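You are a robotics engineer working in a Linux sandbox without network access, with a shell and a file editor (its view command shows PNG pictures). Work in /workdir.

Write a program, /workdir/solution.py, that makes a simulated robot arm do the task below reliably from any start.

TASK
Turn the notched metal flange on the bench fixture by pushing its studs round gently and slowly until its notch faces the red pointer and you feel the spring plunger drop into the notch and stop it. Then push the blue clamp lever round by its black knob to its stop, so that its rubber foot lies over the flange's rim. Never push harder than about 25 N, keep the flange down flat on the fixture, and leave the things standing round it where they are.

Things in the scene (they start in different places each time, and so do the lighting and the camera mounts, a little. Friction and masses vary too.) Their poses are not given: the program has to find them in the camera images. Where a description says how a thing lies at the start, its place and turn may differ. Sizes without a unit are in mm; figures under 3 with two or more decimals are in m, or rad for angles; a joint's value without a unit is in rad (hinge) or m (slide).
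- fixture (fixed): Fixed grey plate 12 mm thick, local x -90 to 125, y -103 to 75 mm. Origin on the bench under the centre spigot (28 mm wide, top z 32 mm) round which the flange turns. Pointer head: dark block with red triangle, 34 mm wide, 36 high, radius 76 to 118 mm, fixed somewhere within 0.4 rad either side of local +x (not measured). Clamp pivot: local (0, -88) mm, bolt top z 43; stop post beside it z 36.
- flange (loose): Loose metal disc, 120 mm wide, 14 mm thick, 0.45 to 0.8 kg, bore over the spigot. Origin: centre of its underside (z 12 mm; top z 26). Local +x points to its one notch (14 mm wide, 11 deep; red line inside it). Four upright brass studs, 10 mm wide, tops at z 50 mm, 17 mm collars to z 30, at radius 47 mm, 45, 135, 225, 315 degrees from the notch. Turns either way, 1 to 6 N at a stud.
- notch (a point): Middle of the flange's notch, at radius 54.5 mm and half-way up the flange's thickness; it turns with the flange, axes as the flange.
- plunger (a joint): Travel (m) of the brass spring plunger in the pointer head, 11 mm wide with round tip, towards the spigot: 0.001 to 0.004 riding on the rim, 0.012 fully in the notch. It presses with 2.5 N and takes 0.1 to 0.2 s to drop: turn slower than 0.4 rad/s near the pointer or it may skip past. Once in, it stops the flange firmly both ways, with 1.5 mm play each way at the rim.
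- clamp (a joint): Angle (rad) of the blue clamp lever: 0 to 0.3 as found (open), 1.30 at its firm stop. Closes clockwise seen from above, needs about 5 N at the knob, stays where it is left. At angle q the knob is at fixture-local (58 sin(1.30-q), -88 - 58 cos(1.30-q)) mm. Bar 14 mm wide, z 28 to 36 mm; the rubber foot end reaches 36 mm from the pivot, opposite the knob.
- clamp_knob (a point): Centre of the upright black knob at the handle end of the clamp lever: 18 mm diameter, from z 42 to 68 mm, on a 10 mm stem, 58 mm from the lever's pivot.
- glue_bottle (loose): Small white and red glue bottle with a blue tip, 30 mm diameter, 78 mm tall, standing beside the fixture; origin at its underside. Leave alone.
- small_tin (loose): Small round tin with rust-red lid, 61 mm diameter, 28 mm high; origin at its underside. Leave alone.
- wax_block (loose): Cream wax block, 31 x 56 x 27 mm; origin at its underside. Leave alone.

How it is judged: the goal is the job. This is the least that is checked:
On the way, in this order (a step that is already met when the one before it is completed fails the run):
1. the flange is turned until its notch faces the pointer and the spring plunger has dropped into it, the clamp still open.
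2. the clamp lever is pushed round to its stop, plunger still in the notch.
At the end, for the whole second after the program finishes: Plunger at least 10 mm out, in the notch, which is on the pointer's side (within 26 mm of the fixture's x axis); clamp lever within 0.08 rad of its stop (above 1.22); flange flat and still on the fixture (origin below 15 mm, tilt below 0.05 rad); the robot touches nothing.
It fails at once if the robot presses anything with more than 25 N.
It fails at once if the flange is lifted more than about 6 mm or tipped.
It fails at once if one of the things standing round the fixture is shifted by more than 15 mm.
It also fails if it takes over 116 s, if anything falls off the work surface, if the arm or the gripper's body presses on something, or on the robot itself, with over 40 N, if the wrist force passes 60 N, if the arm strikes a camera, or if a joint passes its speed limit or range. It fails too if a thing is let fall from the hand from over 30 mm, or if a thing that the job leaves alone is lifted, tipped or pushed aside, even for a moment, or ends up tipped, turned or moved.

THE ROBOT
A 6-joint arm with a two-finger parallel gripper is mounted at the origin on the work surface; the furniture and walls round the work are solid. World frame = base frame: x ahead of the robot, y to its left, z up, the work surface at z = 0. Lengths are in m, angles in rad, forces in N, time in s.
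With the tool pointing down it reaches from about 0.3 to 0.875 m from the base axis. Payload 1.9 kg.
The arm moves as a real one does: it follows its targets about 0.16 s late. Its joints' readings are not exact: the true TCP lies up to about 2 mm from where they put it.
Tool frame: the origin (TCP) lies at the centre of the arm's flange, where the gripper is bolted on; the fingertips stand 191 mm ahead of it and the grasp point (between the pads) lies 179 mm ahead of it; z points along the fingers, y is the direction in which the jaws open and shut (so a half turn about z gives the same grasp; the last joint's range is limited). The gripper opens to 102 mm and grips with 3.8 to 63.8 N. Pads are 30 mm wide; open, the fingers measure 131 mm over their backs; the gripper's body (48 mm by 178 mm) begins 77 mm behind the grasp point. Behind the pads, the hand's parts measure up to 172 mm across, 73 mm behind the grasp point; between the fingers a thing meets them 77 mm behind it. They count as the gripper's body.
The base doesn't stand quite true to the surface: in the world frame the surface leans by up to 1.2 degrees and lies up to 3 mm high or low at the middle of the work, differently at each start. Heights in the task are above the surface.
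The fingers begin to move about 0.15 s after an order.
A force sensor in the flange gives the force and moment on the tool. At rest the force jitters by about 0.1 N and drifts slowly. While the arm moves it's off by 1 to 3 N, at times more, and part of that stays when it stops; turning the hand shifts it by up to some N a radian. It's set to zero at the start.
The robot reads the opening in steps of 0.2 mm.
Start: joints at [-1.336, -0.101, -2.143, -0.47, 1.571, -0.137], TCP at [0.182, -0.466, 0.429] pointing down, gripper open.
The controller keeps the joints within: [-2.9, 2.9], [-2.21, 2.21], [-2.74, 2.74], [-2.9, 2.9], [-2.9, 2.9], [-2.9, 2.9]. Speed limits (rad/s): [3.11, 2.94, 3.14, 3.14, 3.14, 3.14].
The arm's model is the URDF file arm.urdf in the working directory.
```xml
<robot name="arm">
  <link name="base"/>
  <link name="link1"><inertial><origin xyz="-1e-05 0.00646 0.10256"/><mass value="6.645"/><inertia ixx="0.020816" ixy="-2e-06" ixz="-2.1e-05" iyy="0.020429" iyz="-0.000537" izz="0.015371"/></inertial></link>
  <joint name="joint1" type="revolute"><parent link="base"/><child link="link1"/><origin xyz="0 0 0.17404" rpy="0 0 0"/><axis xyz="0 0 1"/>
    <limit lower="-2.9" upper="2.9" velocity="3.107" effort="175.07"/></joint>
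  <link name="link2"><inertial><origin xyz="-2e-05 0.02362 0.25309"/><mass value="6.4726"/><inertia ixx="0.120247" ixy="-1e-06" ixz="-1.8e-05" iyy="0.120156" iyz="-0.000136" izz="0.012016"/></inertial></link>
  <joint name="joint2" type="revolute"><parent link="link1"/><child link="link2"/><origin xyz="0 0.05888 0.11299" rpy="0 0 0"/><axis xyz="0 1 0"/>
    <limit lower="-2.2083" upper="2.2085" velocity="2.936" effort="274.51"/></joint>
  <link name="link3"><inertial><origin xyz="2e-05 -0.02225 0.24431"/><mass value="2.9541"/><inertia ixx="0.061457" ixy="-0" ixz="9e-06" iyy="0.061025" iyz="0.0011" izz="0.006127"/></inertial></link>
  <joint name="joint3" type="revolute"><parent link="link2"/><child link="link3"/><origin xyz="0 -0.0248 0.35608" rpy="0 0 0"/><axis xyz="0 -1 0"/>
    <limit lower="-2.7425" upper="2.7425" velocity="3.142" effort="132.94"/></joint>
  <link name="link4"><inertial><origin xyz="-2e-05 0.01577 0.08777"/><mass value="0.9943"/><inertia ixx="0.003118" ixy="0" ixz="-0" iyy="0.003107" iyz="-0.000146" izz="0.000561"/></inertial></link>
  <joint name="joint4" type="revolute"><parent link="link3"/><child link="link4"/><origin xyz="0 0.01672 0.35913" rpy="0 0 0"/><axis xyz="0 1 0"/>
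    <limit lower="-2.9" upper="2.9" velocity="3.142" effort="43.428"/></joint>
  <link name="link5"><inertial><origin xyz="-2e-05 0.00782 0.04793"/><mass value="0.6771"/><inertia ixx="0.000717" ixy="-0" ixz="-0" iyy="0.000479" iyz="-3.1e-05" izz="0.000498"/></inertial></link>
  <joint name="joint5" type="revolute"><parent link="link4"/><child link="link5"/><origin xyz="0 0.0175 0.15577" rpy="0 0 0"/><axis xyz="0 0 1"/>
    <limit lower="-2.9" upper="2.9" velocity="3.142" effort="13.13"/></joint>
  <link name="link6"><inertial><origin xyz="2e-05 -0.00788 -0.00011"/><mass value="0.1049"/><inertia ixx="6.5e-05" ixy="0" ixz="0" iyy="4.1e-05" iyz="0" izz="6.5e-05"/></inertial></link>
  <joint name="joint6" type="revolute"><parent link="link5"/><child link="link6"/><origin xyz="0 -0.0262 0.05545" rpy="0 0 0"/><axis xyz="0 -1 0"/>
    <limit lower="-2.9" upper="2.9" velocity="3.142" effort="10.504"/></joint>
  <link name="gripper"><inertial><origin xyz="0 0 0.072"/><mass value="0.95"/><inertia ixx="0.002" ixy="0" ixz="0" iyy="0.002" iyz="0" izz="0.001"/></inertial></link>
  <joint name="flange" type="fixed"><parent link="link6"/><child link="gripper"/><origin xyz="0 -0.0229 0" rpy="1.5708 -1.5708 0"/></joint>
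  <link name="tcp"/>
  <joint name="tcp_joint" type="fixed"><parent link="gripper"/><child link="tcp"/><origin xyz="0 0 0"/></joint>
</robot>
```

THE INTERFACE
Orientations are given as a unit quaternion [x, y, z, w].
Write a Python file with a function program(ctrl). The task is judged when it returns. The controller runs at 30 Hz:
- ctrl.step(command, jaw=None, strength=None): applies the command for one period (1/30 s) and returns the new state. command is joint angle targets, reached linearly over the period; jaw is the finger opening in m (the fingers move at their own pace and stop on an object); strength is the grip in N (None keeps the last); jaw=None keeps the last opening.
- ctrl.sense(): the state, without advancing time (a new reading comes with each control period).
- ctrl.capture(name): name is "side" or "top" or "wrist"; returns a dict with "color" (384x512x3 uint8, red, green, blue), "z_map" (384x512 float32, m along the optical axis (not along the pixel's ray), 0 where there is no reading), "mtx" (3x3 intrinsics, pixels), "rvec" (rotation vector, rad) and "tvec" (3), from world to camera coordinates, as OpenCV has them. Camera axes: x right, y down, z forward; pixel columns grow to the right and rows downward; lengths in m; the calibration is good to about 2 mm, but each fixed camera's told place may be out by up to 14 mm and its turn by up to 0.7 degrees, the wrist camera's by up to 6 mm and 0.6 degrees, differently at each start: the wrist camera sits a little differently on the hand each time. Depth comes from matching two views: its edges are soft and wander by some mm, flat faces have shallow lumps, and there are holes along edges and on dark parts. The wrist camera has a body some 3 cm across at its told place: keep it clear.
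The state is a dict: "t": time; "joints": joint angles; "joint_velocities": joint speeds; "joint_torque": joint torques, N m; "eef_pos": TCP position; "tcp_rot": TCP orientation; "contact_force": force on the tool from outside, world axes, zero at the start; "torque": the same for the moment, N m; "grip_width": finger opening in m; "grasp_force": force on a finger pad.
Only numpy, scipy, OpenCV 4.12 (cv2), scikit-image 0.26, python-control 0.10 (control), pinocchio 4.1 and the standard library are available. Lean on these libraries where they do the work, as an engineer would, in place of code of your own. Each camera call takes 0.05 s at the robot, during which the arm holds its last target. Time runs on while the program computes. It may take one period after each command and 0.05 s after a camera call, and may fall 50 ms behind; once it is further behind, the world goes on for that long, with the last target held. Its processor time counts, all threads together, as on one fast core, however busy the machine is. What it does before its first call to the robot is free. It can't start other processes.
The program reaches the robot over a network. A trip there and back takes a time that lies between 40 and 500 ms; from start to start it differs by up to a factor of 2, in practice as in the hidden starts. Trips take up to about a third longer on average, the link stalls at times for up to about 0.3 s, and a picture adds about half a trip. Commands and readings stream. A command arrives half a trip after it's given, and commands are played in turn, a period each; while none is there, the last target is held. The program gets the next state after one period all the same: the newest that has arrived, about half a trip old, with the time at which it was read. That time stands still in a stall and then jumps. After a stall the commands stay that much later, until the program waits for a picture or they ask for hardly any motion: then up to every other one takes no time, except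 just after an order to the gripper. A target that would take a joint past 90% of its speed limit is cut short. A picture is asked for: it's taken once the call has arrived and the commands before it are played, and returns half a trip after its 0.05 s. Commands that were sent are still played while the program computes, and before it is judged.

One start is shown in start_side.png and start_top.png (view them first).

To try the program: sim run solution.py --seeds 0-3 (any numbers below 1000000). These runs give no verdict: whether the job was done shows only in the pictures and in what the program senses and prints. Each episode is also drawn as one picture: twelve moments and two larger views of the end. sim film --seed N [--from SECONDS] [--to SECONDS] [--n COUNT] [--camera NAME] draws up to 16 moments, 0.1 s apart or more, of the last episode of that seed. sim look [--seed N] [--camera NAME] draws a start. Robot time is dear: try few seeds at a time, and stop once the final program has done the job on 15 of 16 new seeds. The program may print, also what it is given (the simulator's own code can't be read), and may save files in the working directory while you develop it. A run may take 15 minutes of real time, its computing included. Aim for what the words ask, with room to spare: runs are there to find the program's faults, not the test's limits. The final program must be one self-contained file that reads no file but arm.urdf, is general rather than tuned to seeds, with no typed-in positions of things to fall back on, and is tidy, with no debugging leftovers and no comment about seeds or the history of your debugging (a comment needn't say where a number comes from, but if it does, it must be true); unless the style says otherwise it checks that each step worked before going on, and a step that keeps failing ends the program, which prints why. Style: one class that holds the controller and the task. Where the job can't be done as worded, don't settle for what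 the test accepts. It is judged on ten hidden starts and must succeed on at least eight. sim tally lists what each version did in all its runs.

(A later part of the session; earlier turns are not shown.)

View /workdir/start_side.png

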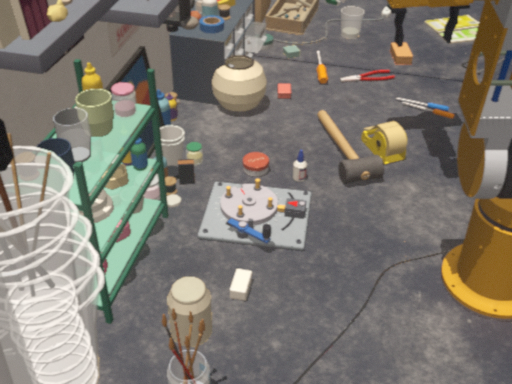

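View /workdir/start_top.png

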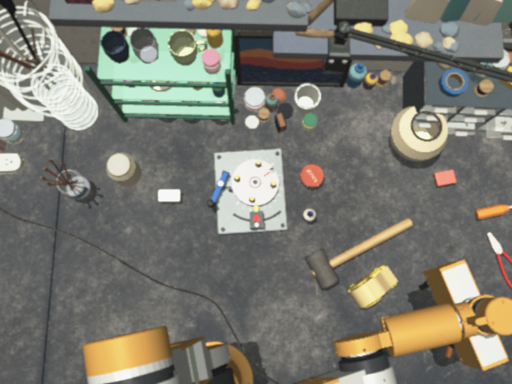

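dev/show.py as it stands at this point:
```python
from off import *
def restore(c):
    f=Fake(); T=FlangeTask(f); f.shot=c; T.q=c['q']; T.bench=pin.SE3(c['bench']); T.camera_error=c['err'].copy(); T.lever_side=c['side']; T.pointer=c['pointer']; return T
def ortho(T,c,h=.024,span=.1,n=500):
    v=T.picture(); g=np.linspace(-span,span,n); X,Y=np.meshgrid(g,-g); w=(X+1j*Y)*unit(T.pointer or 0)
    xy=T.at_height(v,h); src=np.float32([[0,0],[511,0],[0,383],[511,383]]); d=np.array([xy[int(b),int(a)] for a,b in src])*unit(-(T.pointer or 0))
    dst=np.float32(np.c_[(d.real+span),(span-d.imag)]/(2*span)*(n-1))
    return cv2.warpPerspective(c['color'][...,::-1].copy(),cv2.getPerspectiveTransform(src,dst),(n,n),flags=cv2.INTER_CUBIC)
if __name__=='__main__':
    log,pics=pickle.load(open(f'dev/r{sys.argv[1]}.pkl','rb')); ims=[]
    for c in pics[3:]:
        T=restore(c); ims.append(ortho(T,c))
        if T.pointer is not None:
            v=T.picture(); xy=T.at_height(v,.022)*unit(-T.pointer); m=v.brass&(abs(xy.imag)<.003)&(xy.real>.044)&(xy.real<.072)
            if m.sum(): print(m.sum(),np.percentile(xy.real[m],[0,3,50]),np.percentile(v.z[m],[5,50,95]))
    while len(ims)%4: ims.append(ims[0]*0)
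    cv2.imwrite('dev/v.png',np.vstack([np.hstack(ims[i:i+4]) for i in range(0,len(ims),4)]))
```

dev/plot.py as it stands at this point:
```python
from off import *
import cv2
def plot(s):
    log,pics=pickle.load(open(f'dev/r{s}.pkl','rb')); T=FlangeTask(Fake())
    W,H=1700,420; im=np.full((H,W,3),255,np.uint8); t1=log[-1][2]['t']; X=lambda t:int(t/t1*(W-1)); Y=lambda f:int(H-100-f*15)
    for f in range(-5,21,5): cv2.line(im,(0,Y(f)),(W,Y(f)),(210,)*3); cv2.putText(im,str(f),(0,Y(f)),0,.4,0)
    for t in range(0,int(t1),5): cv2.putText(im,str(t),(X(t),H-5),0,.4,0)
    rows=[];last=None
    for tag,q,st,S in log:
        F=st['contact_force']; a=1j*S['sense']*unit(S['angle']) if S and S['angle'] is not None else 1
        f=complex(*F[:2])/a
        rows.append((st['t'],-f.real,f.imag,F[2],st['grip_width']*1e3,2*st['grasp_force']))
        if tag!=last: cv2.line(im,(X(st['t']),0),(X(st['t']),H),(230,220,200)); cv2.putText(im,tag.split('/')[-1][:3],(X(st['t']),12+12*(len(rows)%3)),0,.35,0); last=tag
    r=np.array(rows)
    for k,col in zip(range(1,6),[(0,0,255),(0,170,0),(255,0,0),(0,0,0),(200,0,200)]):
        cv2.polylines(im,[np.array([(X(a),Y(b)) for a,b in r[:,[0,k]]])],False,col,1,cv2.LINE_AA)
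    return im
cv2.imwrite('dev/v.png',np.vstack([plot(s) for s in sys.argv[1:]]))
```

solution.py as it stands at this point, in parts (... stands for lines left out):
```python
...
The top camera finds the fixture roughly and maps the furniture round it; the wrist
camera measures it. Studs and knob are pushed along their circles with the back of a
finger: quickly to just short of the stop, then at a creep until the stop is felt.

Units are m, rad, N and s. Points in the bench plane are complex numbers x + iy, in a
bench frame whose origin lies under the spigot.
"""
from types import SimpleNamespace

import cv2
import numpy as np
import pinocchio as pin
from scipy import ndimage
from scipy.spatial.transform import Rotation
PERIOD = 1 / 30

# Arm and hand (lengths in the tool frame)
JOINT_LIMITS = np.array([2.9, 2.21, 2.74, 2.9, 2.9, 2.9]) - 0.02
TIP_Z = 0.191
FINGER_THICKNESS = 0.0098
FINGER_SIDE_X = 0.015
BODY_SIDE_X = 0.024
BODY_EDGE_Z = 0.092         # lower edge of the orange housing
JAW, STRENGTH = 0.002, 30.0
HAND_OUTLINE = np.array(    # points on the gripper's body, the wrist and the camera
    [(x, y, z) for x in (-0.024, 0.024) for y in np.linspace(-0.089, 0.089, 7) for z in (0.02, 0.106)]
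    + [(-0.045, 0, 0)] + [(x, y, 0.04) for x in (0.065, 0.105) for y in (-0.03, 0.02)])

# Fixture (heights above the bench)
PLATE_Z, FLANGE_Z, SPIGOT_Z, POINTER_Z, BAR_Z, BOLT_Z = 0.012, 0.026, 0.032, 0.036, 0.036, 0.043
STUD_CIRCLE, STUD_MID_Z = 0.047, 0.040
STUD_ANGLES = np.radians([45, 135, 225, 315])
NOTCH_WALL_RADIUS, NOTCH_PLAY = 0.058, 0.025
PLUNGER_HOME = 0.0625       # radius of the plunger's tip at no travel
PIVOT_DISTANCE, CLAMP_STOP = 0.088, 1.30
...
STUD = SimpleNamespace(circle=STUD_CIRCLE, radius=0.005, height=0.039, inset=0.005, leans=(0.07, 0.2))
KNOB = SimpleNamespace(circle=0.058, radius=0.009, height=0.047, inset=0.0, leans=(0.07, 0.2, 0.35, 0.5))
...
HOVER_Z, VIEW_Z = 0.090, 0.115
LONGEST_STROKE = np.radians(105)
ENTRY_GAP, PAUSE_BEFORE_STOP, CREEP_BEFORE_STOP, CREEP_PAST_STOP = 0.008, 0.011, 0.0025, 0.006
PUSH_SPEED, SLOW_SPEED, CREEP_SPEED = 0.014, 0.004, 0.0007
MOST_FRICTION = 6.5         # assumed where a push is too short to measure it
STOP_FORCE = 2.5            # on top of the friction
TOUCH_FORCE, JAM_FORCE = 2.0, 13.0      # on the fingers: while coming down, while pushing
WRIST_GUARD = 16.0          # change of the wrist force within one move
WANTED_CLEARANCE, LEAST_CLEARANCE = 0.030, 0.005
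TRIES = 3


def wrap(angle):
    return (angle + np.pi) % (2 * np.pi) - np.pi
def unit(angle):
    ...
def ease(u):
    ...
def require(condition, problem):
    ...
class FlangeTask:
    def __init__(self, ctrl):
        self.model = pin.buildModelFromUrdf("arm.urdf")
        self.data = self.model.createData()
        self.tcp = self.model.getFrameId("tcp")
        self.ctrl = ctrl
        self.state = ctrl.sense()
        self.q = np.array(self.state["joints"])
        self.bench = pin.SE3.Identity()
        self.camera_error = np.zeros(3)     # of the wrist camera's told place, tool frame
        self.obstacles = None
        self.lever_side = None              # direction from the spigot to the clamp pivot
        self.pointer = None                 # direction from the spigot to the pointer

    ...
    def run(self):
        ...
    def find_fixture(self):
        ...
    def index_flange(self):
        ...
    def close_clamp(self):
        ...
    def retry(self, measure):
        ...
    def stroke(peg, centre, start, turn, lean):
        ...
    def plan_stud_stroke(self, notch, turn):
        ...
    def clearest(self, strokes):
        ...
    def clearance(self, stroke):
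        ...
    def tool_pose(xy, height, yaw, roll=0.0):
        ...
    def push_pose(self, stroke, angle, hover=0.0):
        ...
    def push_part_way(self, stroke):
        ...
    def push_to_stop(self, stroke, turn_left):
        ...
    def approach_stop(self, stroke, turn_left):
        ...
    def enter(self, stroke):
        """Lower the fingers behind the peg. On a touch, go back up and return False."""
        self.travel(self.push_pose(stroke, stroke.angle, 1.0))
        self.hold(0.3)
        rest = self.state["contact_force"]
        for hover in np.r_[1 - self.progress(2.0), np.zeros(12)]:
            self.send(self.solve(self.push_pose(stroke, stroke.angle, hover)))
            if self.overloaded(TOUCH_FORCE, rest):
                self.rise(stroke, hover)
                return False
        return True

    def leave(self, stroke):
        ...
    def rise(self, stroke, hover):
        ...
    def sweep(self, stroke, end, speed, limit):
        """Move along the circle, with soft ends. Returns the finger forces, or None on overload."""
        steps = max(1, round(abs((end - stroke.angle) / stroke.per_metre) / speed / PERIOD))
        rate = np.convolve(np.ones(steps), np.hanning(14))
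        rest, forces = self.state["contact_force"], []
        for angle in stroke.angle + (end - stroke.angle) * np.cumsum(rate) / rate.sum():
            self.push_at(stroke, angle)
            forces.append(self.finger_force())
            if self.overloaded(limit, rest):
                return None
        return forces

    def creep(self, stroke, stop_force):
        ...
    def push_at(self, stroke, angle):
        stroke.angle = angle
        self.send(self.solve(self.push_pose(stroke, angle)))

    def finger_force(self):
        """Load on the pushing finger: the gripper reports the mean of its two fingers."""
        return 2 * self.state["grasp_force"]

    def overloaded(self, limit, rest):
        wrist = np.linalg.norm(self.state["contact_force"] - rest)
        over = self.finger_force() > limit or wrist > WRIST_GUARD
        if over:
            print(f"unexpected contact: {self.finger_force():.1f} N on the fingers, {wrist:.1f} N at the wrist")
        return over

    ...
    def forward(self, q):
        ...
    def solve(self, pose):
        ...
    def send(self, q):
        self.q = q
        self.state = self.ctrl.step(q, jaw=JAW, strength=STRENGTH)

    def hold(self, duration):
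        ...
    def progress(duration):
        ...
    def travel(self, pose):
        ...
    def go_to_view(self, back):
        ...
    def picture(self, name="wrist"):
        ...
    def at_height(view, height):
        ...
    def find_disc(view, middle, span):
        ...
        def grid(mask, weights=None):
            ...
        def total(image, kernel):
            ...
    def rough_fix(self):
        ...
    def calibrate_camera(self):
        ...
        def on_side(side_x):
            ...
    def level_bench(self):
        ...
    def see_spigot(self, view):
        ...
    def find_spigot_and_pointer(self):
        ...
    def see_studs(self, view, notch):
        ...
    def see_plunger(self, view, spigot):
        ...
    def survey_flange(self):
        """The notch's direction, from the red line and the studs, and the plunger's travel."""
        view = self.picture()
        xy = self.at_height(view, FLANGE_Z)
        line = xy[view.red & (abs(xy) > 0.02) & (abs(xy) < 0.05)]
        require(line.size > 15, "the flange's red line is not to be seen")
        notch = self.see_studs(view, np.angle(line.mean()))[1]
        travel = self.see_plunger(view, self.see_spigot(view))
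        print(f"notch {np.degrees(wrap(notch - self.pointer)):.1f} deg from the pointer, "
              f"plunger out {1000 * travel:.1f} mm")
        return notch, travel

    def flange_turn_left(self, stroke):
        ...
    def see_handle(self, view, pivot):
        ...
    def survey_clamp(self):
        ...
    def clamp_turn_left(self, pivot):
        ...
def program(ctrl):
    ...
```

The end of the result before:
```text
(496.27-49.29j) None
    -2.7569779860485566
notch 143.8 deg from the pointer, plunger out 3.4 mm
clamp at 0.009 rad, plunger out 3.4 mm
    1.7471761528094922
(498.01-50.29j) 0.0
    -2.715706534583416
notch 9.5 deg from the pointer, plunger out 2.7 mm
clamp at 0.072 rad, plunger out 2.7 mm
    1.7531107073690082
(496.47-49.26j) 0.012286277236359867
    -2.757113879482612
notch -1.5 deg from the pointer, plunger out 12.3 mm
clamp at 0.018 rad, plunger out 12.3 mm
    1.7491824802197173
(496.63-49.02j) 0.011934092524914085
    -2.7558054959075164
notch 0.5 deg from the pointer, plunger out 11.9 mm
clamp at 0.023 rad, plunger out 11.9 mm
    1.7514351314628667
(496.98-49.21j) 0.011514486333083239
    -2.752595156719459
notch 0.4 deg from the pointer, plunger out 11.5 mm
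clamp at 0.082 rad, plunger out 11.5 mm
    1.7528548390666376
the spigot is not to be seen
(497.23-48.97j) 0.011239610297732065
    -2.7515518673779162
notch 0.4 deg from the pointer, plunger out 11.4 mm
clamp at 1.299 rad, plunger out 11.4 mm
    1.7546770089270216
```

```bash
cd /workdir; EXTRA=dev/touch.py dev/mk.sh 21 12 20; cd dev; python plot.py 21 12 20
```

View /workdir/dev/v.png

```text
seed 21: ran (76.88 s, 0.2 s of it while the program computed)
  peaks (forces smoothed over 0.04 s; joint_speed as a share of its limit): {'wrist_N': 11.16, 'joint_speed': 0.49}
  printed:
      [5.8] calibrate_camera [ 2.  -0.1  3.3]
      [6.5] level_bench [ 0.538  -0.101   0.0023]
    notch 78.7 deg from the pointer, plunger out 2.9 mm
      clearance 71
      [13.1] enter 3.43 2.03 0.07
      [18.4] flange_turn_left 12.14
    stop felt at 4.2 N
      [24.4] creep (True, 'past end mm', np.float64(-0.47))
    notch -1.2 deg from the pointer, plunger out 12.3 mm
    clamp at 0.196 rad, plunger out 12.3 mm
      clearance 32
      [37.3] enter 2.43 1.32 0.20
      [42.5] clamp_turn_left 13.1
    stop felt at 7.3 N
      [50.6] creep (True, 'past end mm', np.float64(0.7))
    clamp at 1.298 rad, plunger out 12.1 mm
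    done
    touch z 0.030099103885871503
seed 21 drawn, picture: /workdir/pics/film_8_21.png
1 run
seed 12: ran (78.52 s, 0.33 s of it while the program computed)
  peaks (forces smoothed over 0.04 s; joint_speed as a share of its limit): {'wrist_N': 12.27, 'joint_speed': 0.49}
  printed:
      [6.2] calibrate_camera [2.1 0.1 0.9]
      [7.1] level_bench [ 0.508  -0.044   0.0024]
    notch 68.7 deg from the pointer, plunger out 3.1 mm
      clearance 67
      [13.9] enter 3.48 2.26 0.07
      [18.6] flange_turn_left 12.56
    stop felt at 4.7 N
      [26.5] creep (True, 'past end mm', np.float64(0.72))
    notch -1.5 deg from the pointer, plunger out 12.0 mm
    clamp at 0.278 rad, plunger out 12.2 mm
      clearance 42
      [39.7] enter 2.38 1.36 0.07
      [44.5] clamp_turn_left 13.06
    stop felt at 7.9 N
      [52.4] creep (True, 'past end mm', np.float64(0.51))
    clamp at 1.293 rad, plunger out 12.4 mm
    done
    touch z 0.03038228098025872
seed 12 drawn, picture: /workdir/pics/film_9_12.png
1 run
seed 20: ran (76.23 s)
  peaks (forces smoothed over 0.04 s; joint_speed as a share of its limit): {'wrist_N': 12.28, 'joint_speed': 0.49}
  printed:
      [5.6] calibrate_camera [0.5 0.1 1.9]
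      [6.3] level_bench [ 0.478  -0.161   0.0036]
    notch -48.6 deg from the pointer, plunger out 3.6 mm
      clearance 60
      [14.1] enter 3.03 3.90 0.07
      [17.7] flange_turn_left 13.15
    stop felt at 4.8 N
      [25.7] creep (True, 'past end mm', np.float64(0.6))
    notch 0.7 deg from the pointer, plunger out 12.8 mm
    clamp at 0.184 rad, plunger out 12.7 mm
      clearance 72
      [36.1] enter 2.65 1.54 0.07
      [41.4] clamp_turn_left 13.63
    stop felt at 7.8 N
      [49.2] creep (True, 'past end mm', np.float64(0.53))
    clamp at 1.294 rad, plunger out 12.5 mm
    done
    touch z 0.02975381186552234
seed 20 drawn, picture: /workdir/pics/film_10_20.png
1 run
```

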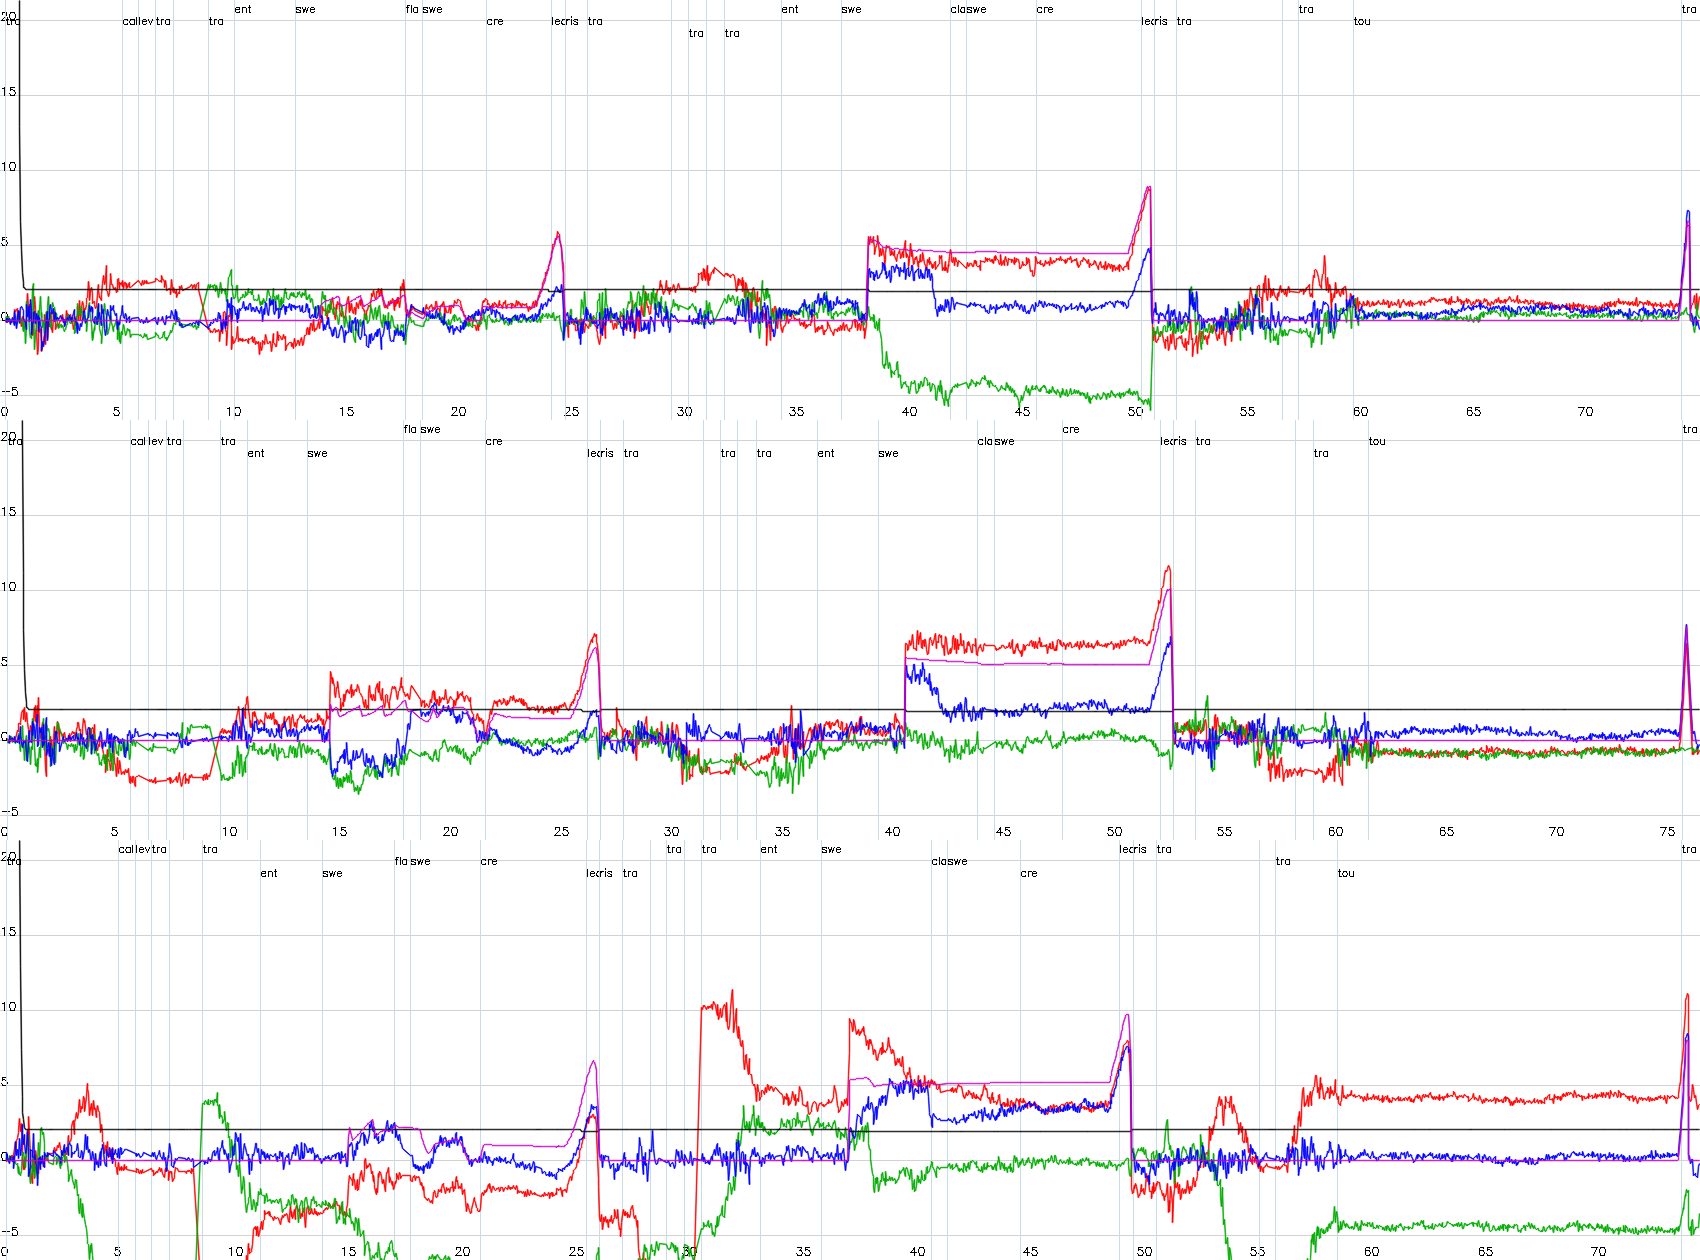

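```bash
cd /workdir; python - <<'E'
s=open('solution.py').read()
def sub(a,b,n=1):
    global s
    assert s.count(a)==n,(s.count(a),a); s=s.replace(a,b)
sub("BODY_EDGE_Z = 0.092         # lower","BODY_EDGE_Z = 0.0935        # lower")
sub("# change of the wrist force within one move","# change of the wrist force within a second")
sub("from types import","from collections import deque\nfrom types import")
sub("        self.bench = pin.SE3.Identity()\n","        self.wrist_forces = deque(maxlen=round(1 / PERIOD))\n        self.bench = pin.SE3.Identity()\n")
sub("strength=STRENGTH)\n","strength=STRENGTH)\n        self.wrist_forces.append(np.array(self.state[\"contact_force\"]))\n")
sub("        rest = self.state[\"contact_force\"]\n        for hover","        for hover")
sub("TOUCH_FORCE, rest)","TOUCH_FORCE)")
sub("rest, forces = self.state[\"contact_force\"], []","forces = []")
sub("self.overloaded(limit, rest)","self.overloaded(limit)")
sub("""    def overloaded(self, limit, rest):
        wrist = np.linalg.norm(self.state["contact_force"] - rest)""","""    def overloaded(self, limit):
        wrist = np.linalg.norm(self.wrist_forces[-1] - self.wrist_forces[0])""")
sub("""        notch = self.see_studs(view, np.angle(line.mean()))[1]
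""","""        notch = self.see_studs(view, np.angle(line.mean()))[1]
        face = view.z[view.valid & (abs(xy) > 0.022) & (abs(xy) < 0.033) & (view.z < STUD_MID_Z)]
        require(face.size > 500 and np.percentile(face, 75) < FLANGE_Z + 0.003, "the flange does not lie flat")
""")
open('solution.py','w').write(s)
E
cat > dev/flat.py <<'E'
from show import *
for s in sys.argv[1:]:
    log,pics=pickle.load(open(f'dev/r{s}.pkl','rb')); out=[]
    for c in pics[3:]:
        T=restore(c); v=T.picture(); r=abs(v.xy); res=[]
        for m in (v.valid&(r>.02)&(r<.056)&(abs(v.z-.026)<.004), v.valid&(r>.066)&(r<.12)&(abs(v.z-.012)<.004)):
            if m.sum()<3000: break
            A=np.c_[v.xy[m].real,v.xy[m].imag,np.ones(m.sum())]; z=v.z[m]; k=np.ones(len(z),bool)
            for b in(.002,.001,.001): p=np.linalg.lstsq(A[k],z[k],rcond=None)[0]; k=abs(A@p-z)<b
            res.append(p)
        else: d=res[0]-res[1]; out.append('%.3f/%.1f'%(np.hypot(*d[:2]),d[2]*1e3-14))
    F=np.array([l[2]['contact_force'] for l in log]); g=np.array([('sweep' in l[0] or l[0].endswith('enter')) for l in log])[30:]
    print(s,'tilt/lift',*out,'| guard %.1f'%np.linalg.norm(F[30:]-F[:-30],axis=1)[g].max(),'finger %.1f'%max(2*l[2]['grasp_force'] for l in log if l[0]!='touch' and 'touch' not in l[0]))
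E
(cd dev; python flat.py 21 12 20); sim film --seed 21 --from 46 --to 57 --n 6 --camera top
```

```text
21 tilt/lift 0.001/0.1 0.000/0.1 0.001/0.1 0.001/0.1 0.001/0.0 0.001/0.0 0.001/0.0 | guard 7.3 finger 8.9
12 tilt/lift 0.000/0.0 0.001/-0.0 0.001/0.1 0.001/0.0 0.001/-0.0 0.002/-0.1 0.002/0.0 | guard 7.7 finger 10.1
20 tilt/lift 0.000/0.0 0.001/0.0 0.000/-0.0 0.001/0.0 0.001/-0.0 0.004/-0.2 0.000/-0.0 | guard 6.5 finger 9.7
picture: /workdir/pics/part_0_21.png
```

View /workdir/pics/part_0_21.png

```bash
cd /workdir; dev/mk.sh 10 19 17 18; cd dev; python flat.py 10 19 17 18; python plot.py 10 19 17 18
```

View /workdir/dev/v.png

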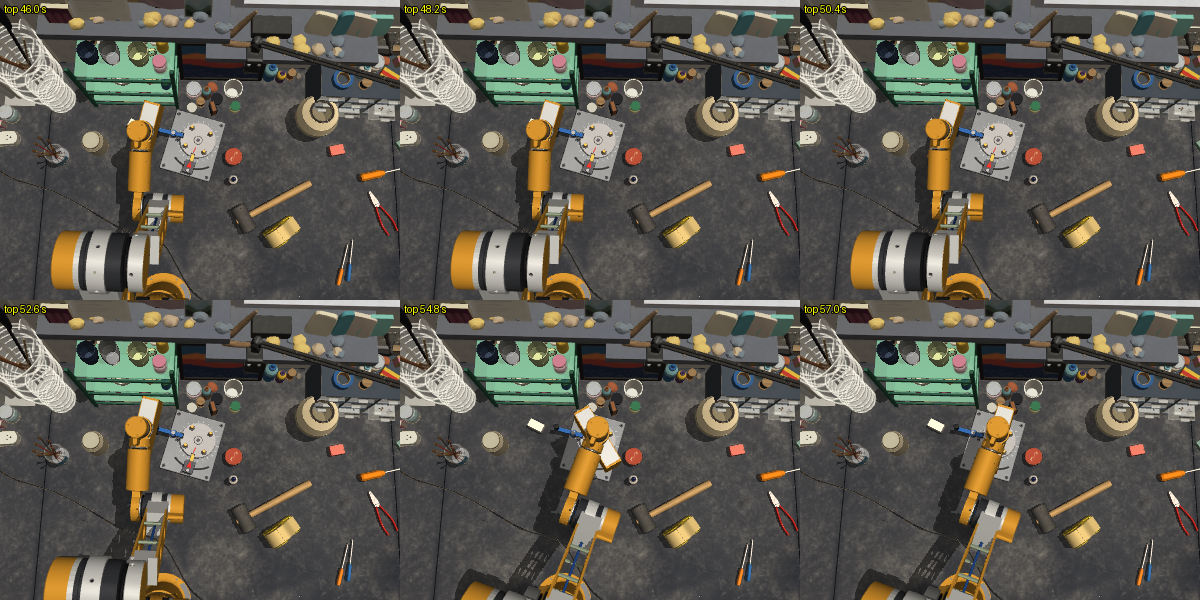

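```text
seed 10: ran (62.18 s, 0.19 s of it while the program computed)
  peaks (forces smoothed over 0.04 s; joint_speed as a share of its limit): {'wrist_N': 10.6, 'joint_speed': 0.49}
  printed:
      [5.7] calibrate_camera [-3.  -4.2  5.8]
      [6.5] level_bench [ 0.544  -0.173   0.0007]
    notch -75.9 deg from the pointer, plunger out 3.8 mm
      clearance 44
      [15.4] enter 2.16 3.51 0.07
      [20.6] flange_turn_left 12.72
    stop felt at 5.8 N
      [29.1] creep (True, 'past end mm', np.float64(1.02))
    notch 1.3 deg from the pointer, plunger out 12.7 mm
    clamp at 0.256 rad, plunger out 12.6 mm
      clearance 32
      [39.9] enter 2.40 1.35 0.35
      [44.8] clamp_turn_left 14.59
    stop felt at 7.8 N
      [52.9] creep (True, 'past end mm', np.float64(0.46))
    clamp at 1.302 rad, plunger out 12.5 mm
    done
seed 10 drawn, picture: /workdir/pics/film_11_10.png
1 run
seed 19: ran (74.66 s, 0.55 s of it while the program computed)
  peaks (forces smoothed over 0.04 s; joint_speed as a share of its limit): {'wrist_N': 12.55, 'joint_speed': 0.5}
  printed:
      [5.9] calibrate_camera [-1.  -3.3  2.9]
      [6.8] level_bench [ 5.02e-01 -1.31e-01  5.00e-04]
    notch -149.0 deg from the pointer, plunger out 3.3 mm
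      clearance 55
      [15.6] enter 2.26 3.56 0.07
      clearance 49
      [27.4] enter 1.99 3.32 0.07
      [32.5] flange_turn_left 12.56
    stop felt at 5.5 N
      [42.0] creep (True, 'past end mm', np.float64(1.72))
    notch 1.2 deg from the pointer, plunger out 12.7 mm
    clamp at 0.026 rad, plunger out 12.6 mm
      clearance 37
      [53.0] enter 2.57 1.30 0.07
      [58.9] clamp_turn_left 12.49
    stop felt at 7.1 N
      [66.3] creep (True, 'past end mm', np.float64(0.32))
    clamp at 1.297 rad, plunger out 12.5 mm
    done
seed 19 drawn, picture: /workdir/pics/film_12_19.png
1 run
seed 17: ran (73.68 s, 0.45 s of it while the program computed)
  peaks (forces smoothed over 0.04 s; joint_speed as a share of its limit): {'wrist_N': 10.54, 'joint_speed': 0.49}
  printed:
      [5.9] calibrate_camera [ 3.4 -1.  -0.5]
      [6.8] level_bench [ 5.41e-01 -1.79e-01 -4.00e-04]
    notch -134.9 deg from the pointer, plunger out 3.3 mm
      clearance 52
      [15.2] enter 2.76 3.94 0.07
      clearance 49
      [26.7] enter 2.36 3.57 0.07
      [31.4] flange_turn_left 11.96
    stop felt at 5.3 N
      [40.7] creep (True, 'past end mm', np.float64(1.75))
    notch 1.2 deg from the pointer, plunger out 12.5 mm
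    clamp at 0.137 rad, plunger out 12.8 mm
      clearance 42
      [51.5] enter 2.61 1.45 0.35
      [56.9] clamp_turn_left 12.55
    stop felt at 7.1 N
      [64.4] creep (True, 'past end mm', np.float64(0.39))
    clamp at 1.295 rad, plunger out 12.7 mm
    done
seed 17 drawn, picture: /workdir/pics/film_13_17.png
1 run
seed 18: ran (72.93 s, 0.23 s of it while the program computed)
  peaks (forces smoothed over 0.04 s; joint_speed as a share of its limit): {'wrist_N': 11.69, 'joint_speed': 0.49}
  printed:
      [6.1] calibrate_camera [-2.6  1.2 -1.3]
      [6.9] level_bench [ 0.478  -0.077   0.0029]
    notch -142.7 deg from the pointer, plunger out 4.1 mm
      clearance 53
      [15.5] enter 2.45 3.70 0.07
      clearance 54
      [27.1] enter 2.13 3.40 0.07
      [31.9] flange_turn_left 12.92
    stop felt at 4.9 N
      [40.4] creep (True, 'past end mm', np.float64(0.95))
    notch 1.0 deg from the pointer, plunger out 13.1 mm
    clamp at 0.186 rad, plunger out 12.8 mm
      clearance 62
      [51.7] enter 2.43 1.31 0.07
      [56.9] clamp_turn_left 12.57
    stop felt at 7.8 N
      [64.6] creep (True, 'past end mm', np.float64(0.56))
    clamp at 1.297 rad, plunger out 12.7 mm
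    done
seed 18 drawn, picture: /workdir/pics/film_14_18.png
1 run
10 tilt/lift 0.001/-0.0 0.001/-0.0 0.001/-0.0 0.001/-0.0 0.001/-0.0 0.002/-0.2 0.001/-0.0 | guard 7.3 finger 9.5
19 tilt/lift 0.001/-0.0 0.001/0.0 0.000/-0.0 0.000/-0.0 0.001/-0.0 0.002/-0.1 0.001/-0.0 | guard 6.5 finger 9.4
17 tilt/lift 0.001/0.1 0.001/0.1 0.001/0.1 0.001/0.1 0.001/0.1 0.008/-0.2 0.001/0.1 | guard 6.6 finger 8.7
18 tilt/lift 0.001/-0.0 0.002/-0.1 0.001/-0.0 0.001/-0.0 0.001/-0.1 0.004/-0.1 0.001/-0.1 | guard 7.3 finger 10.0
```

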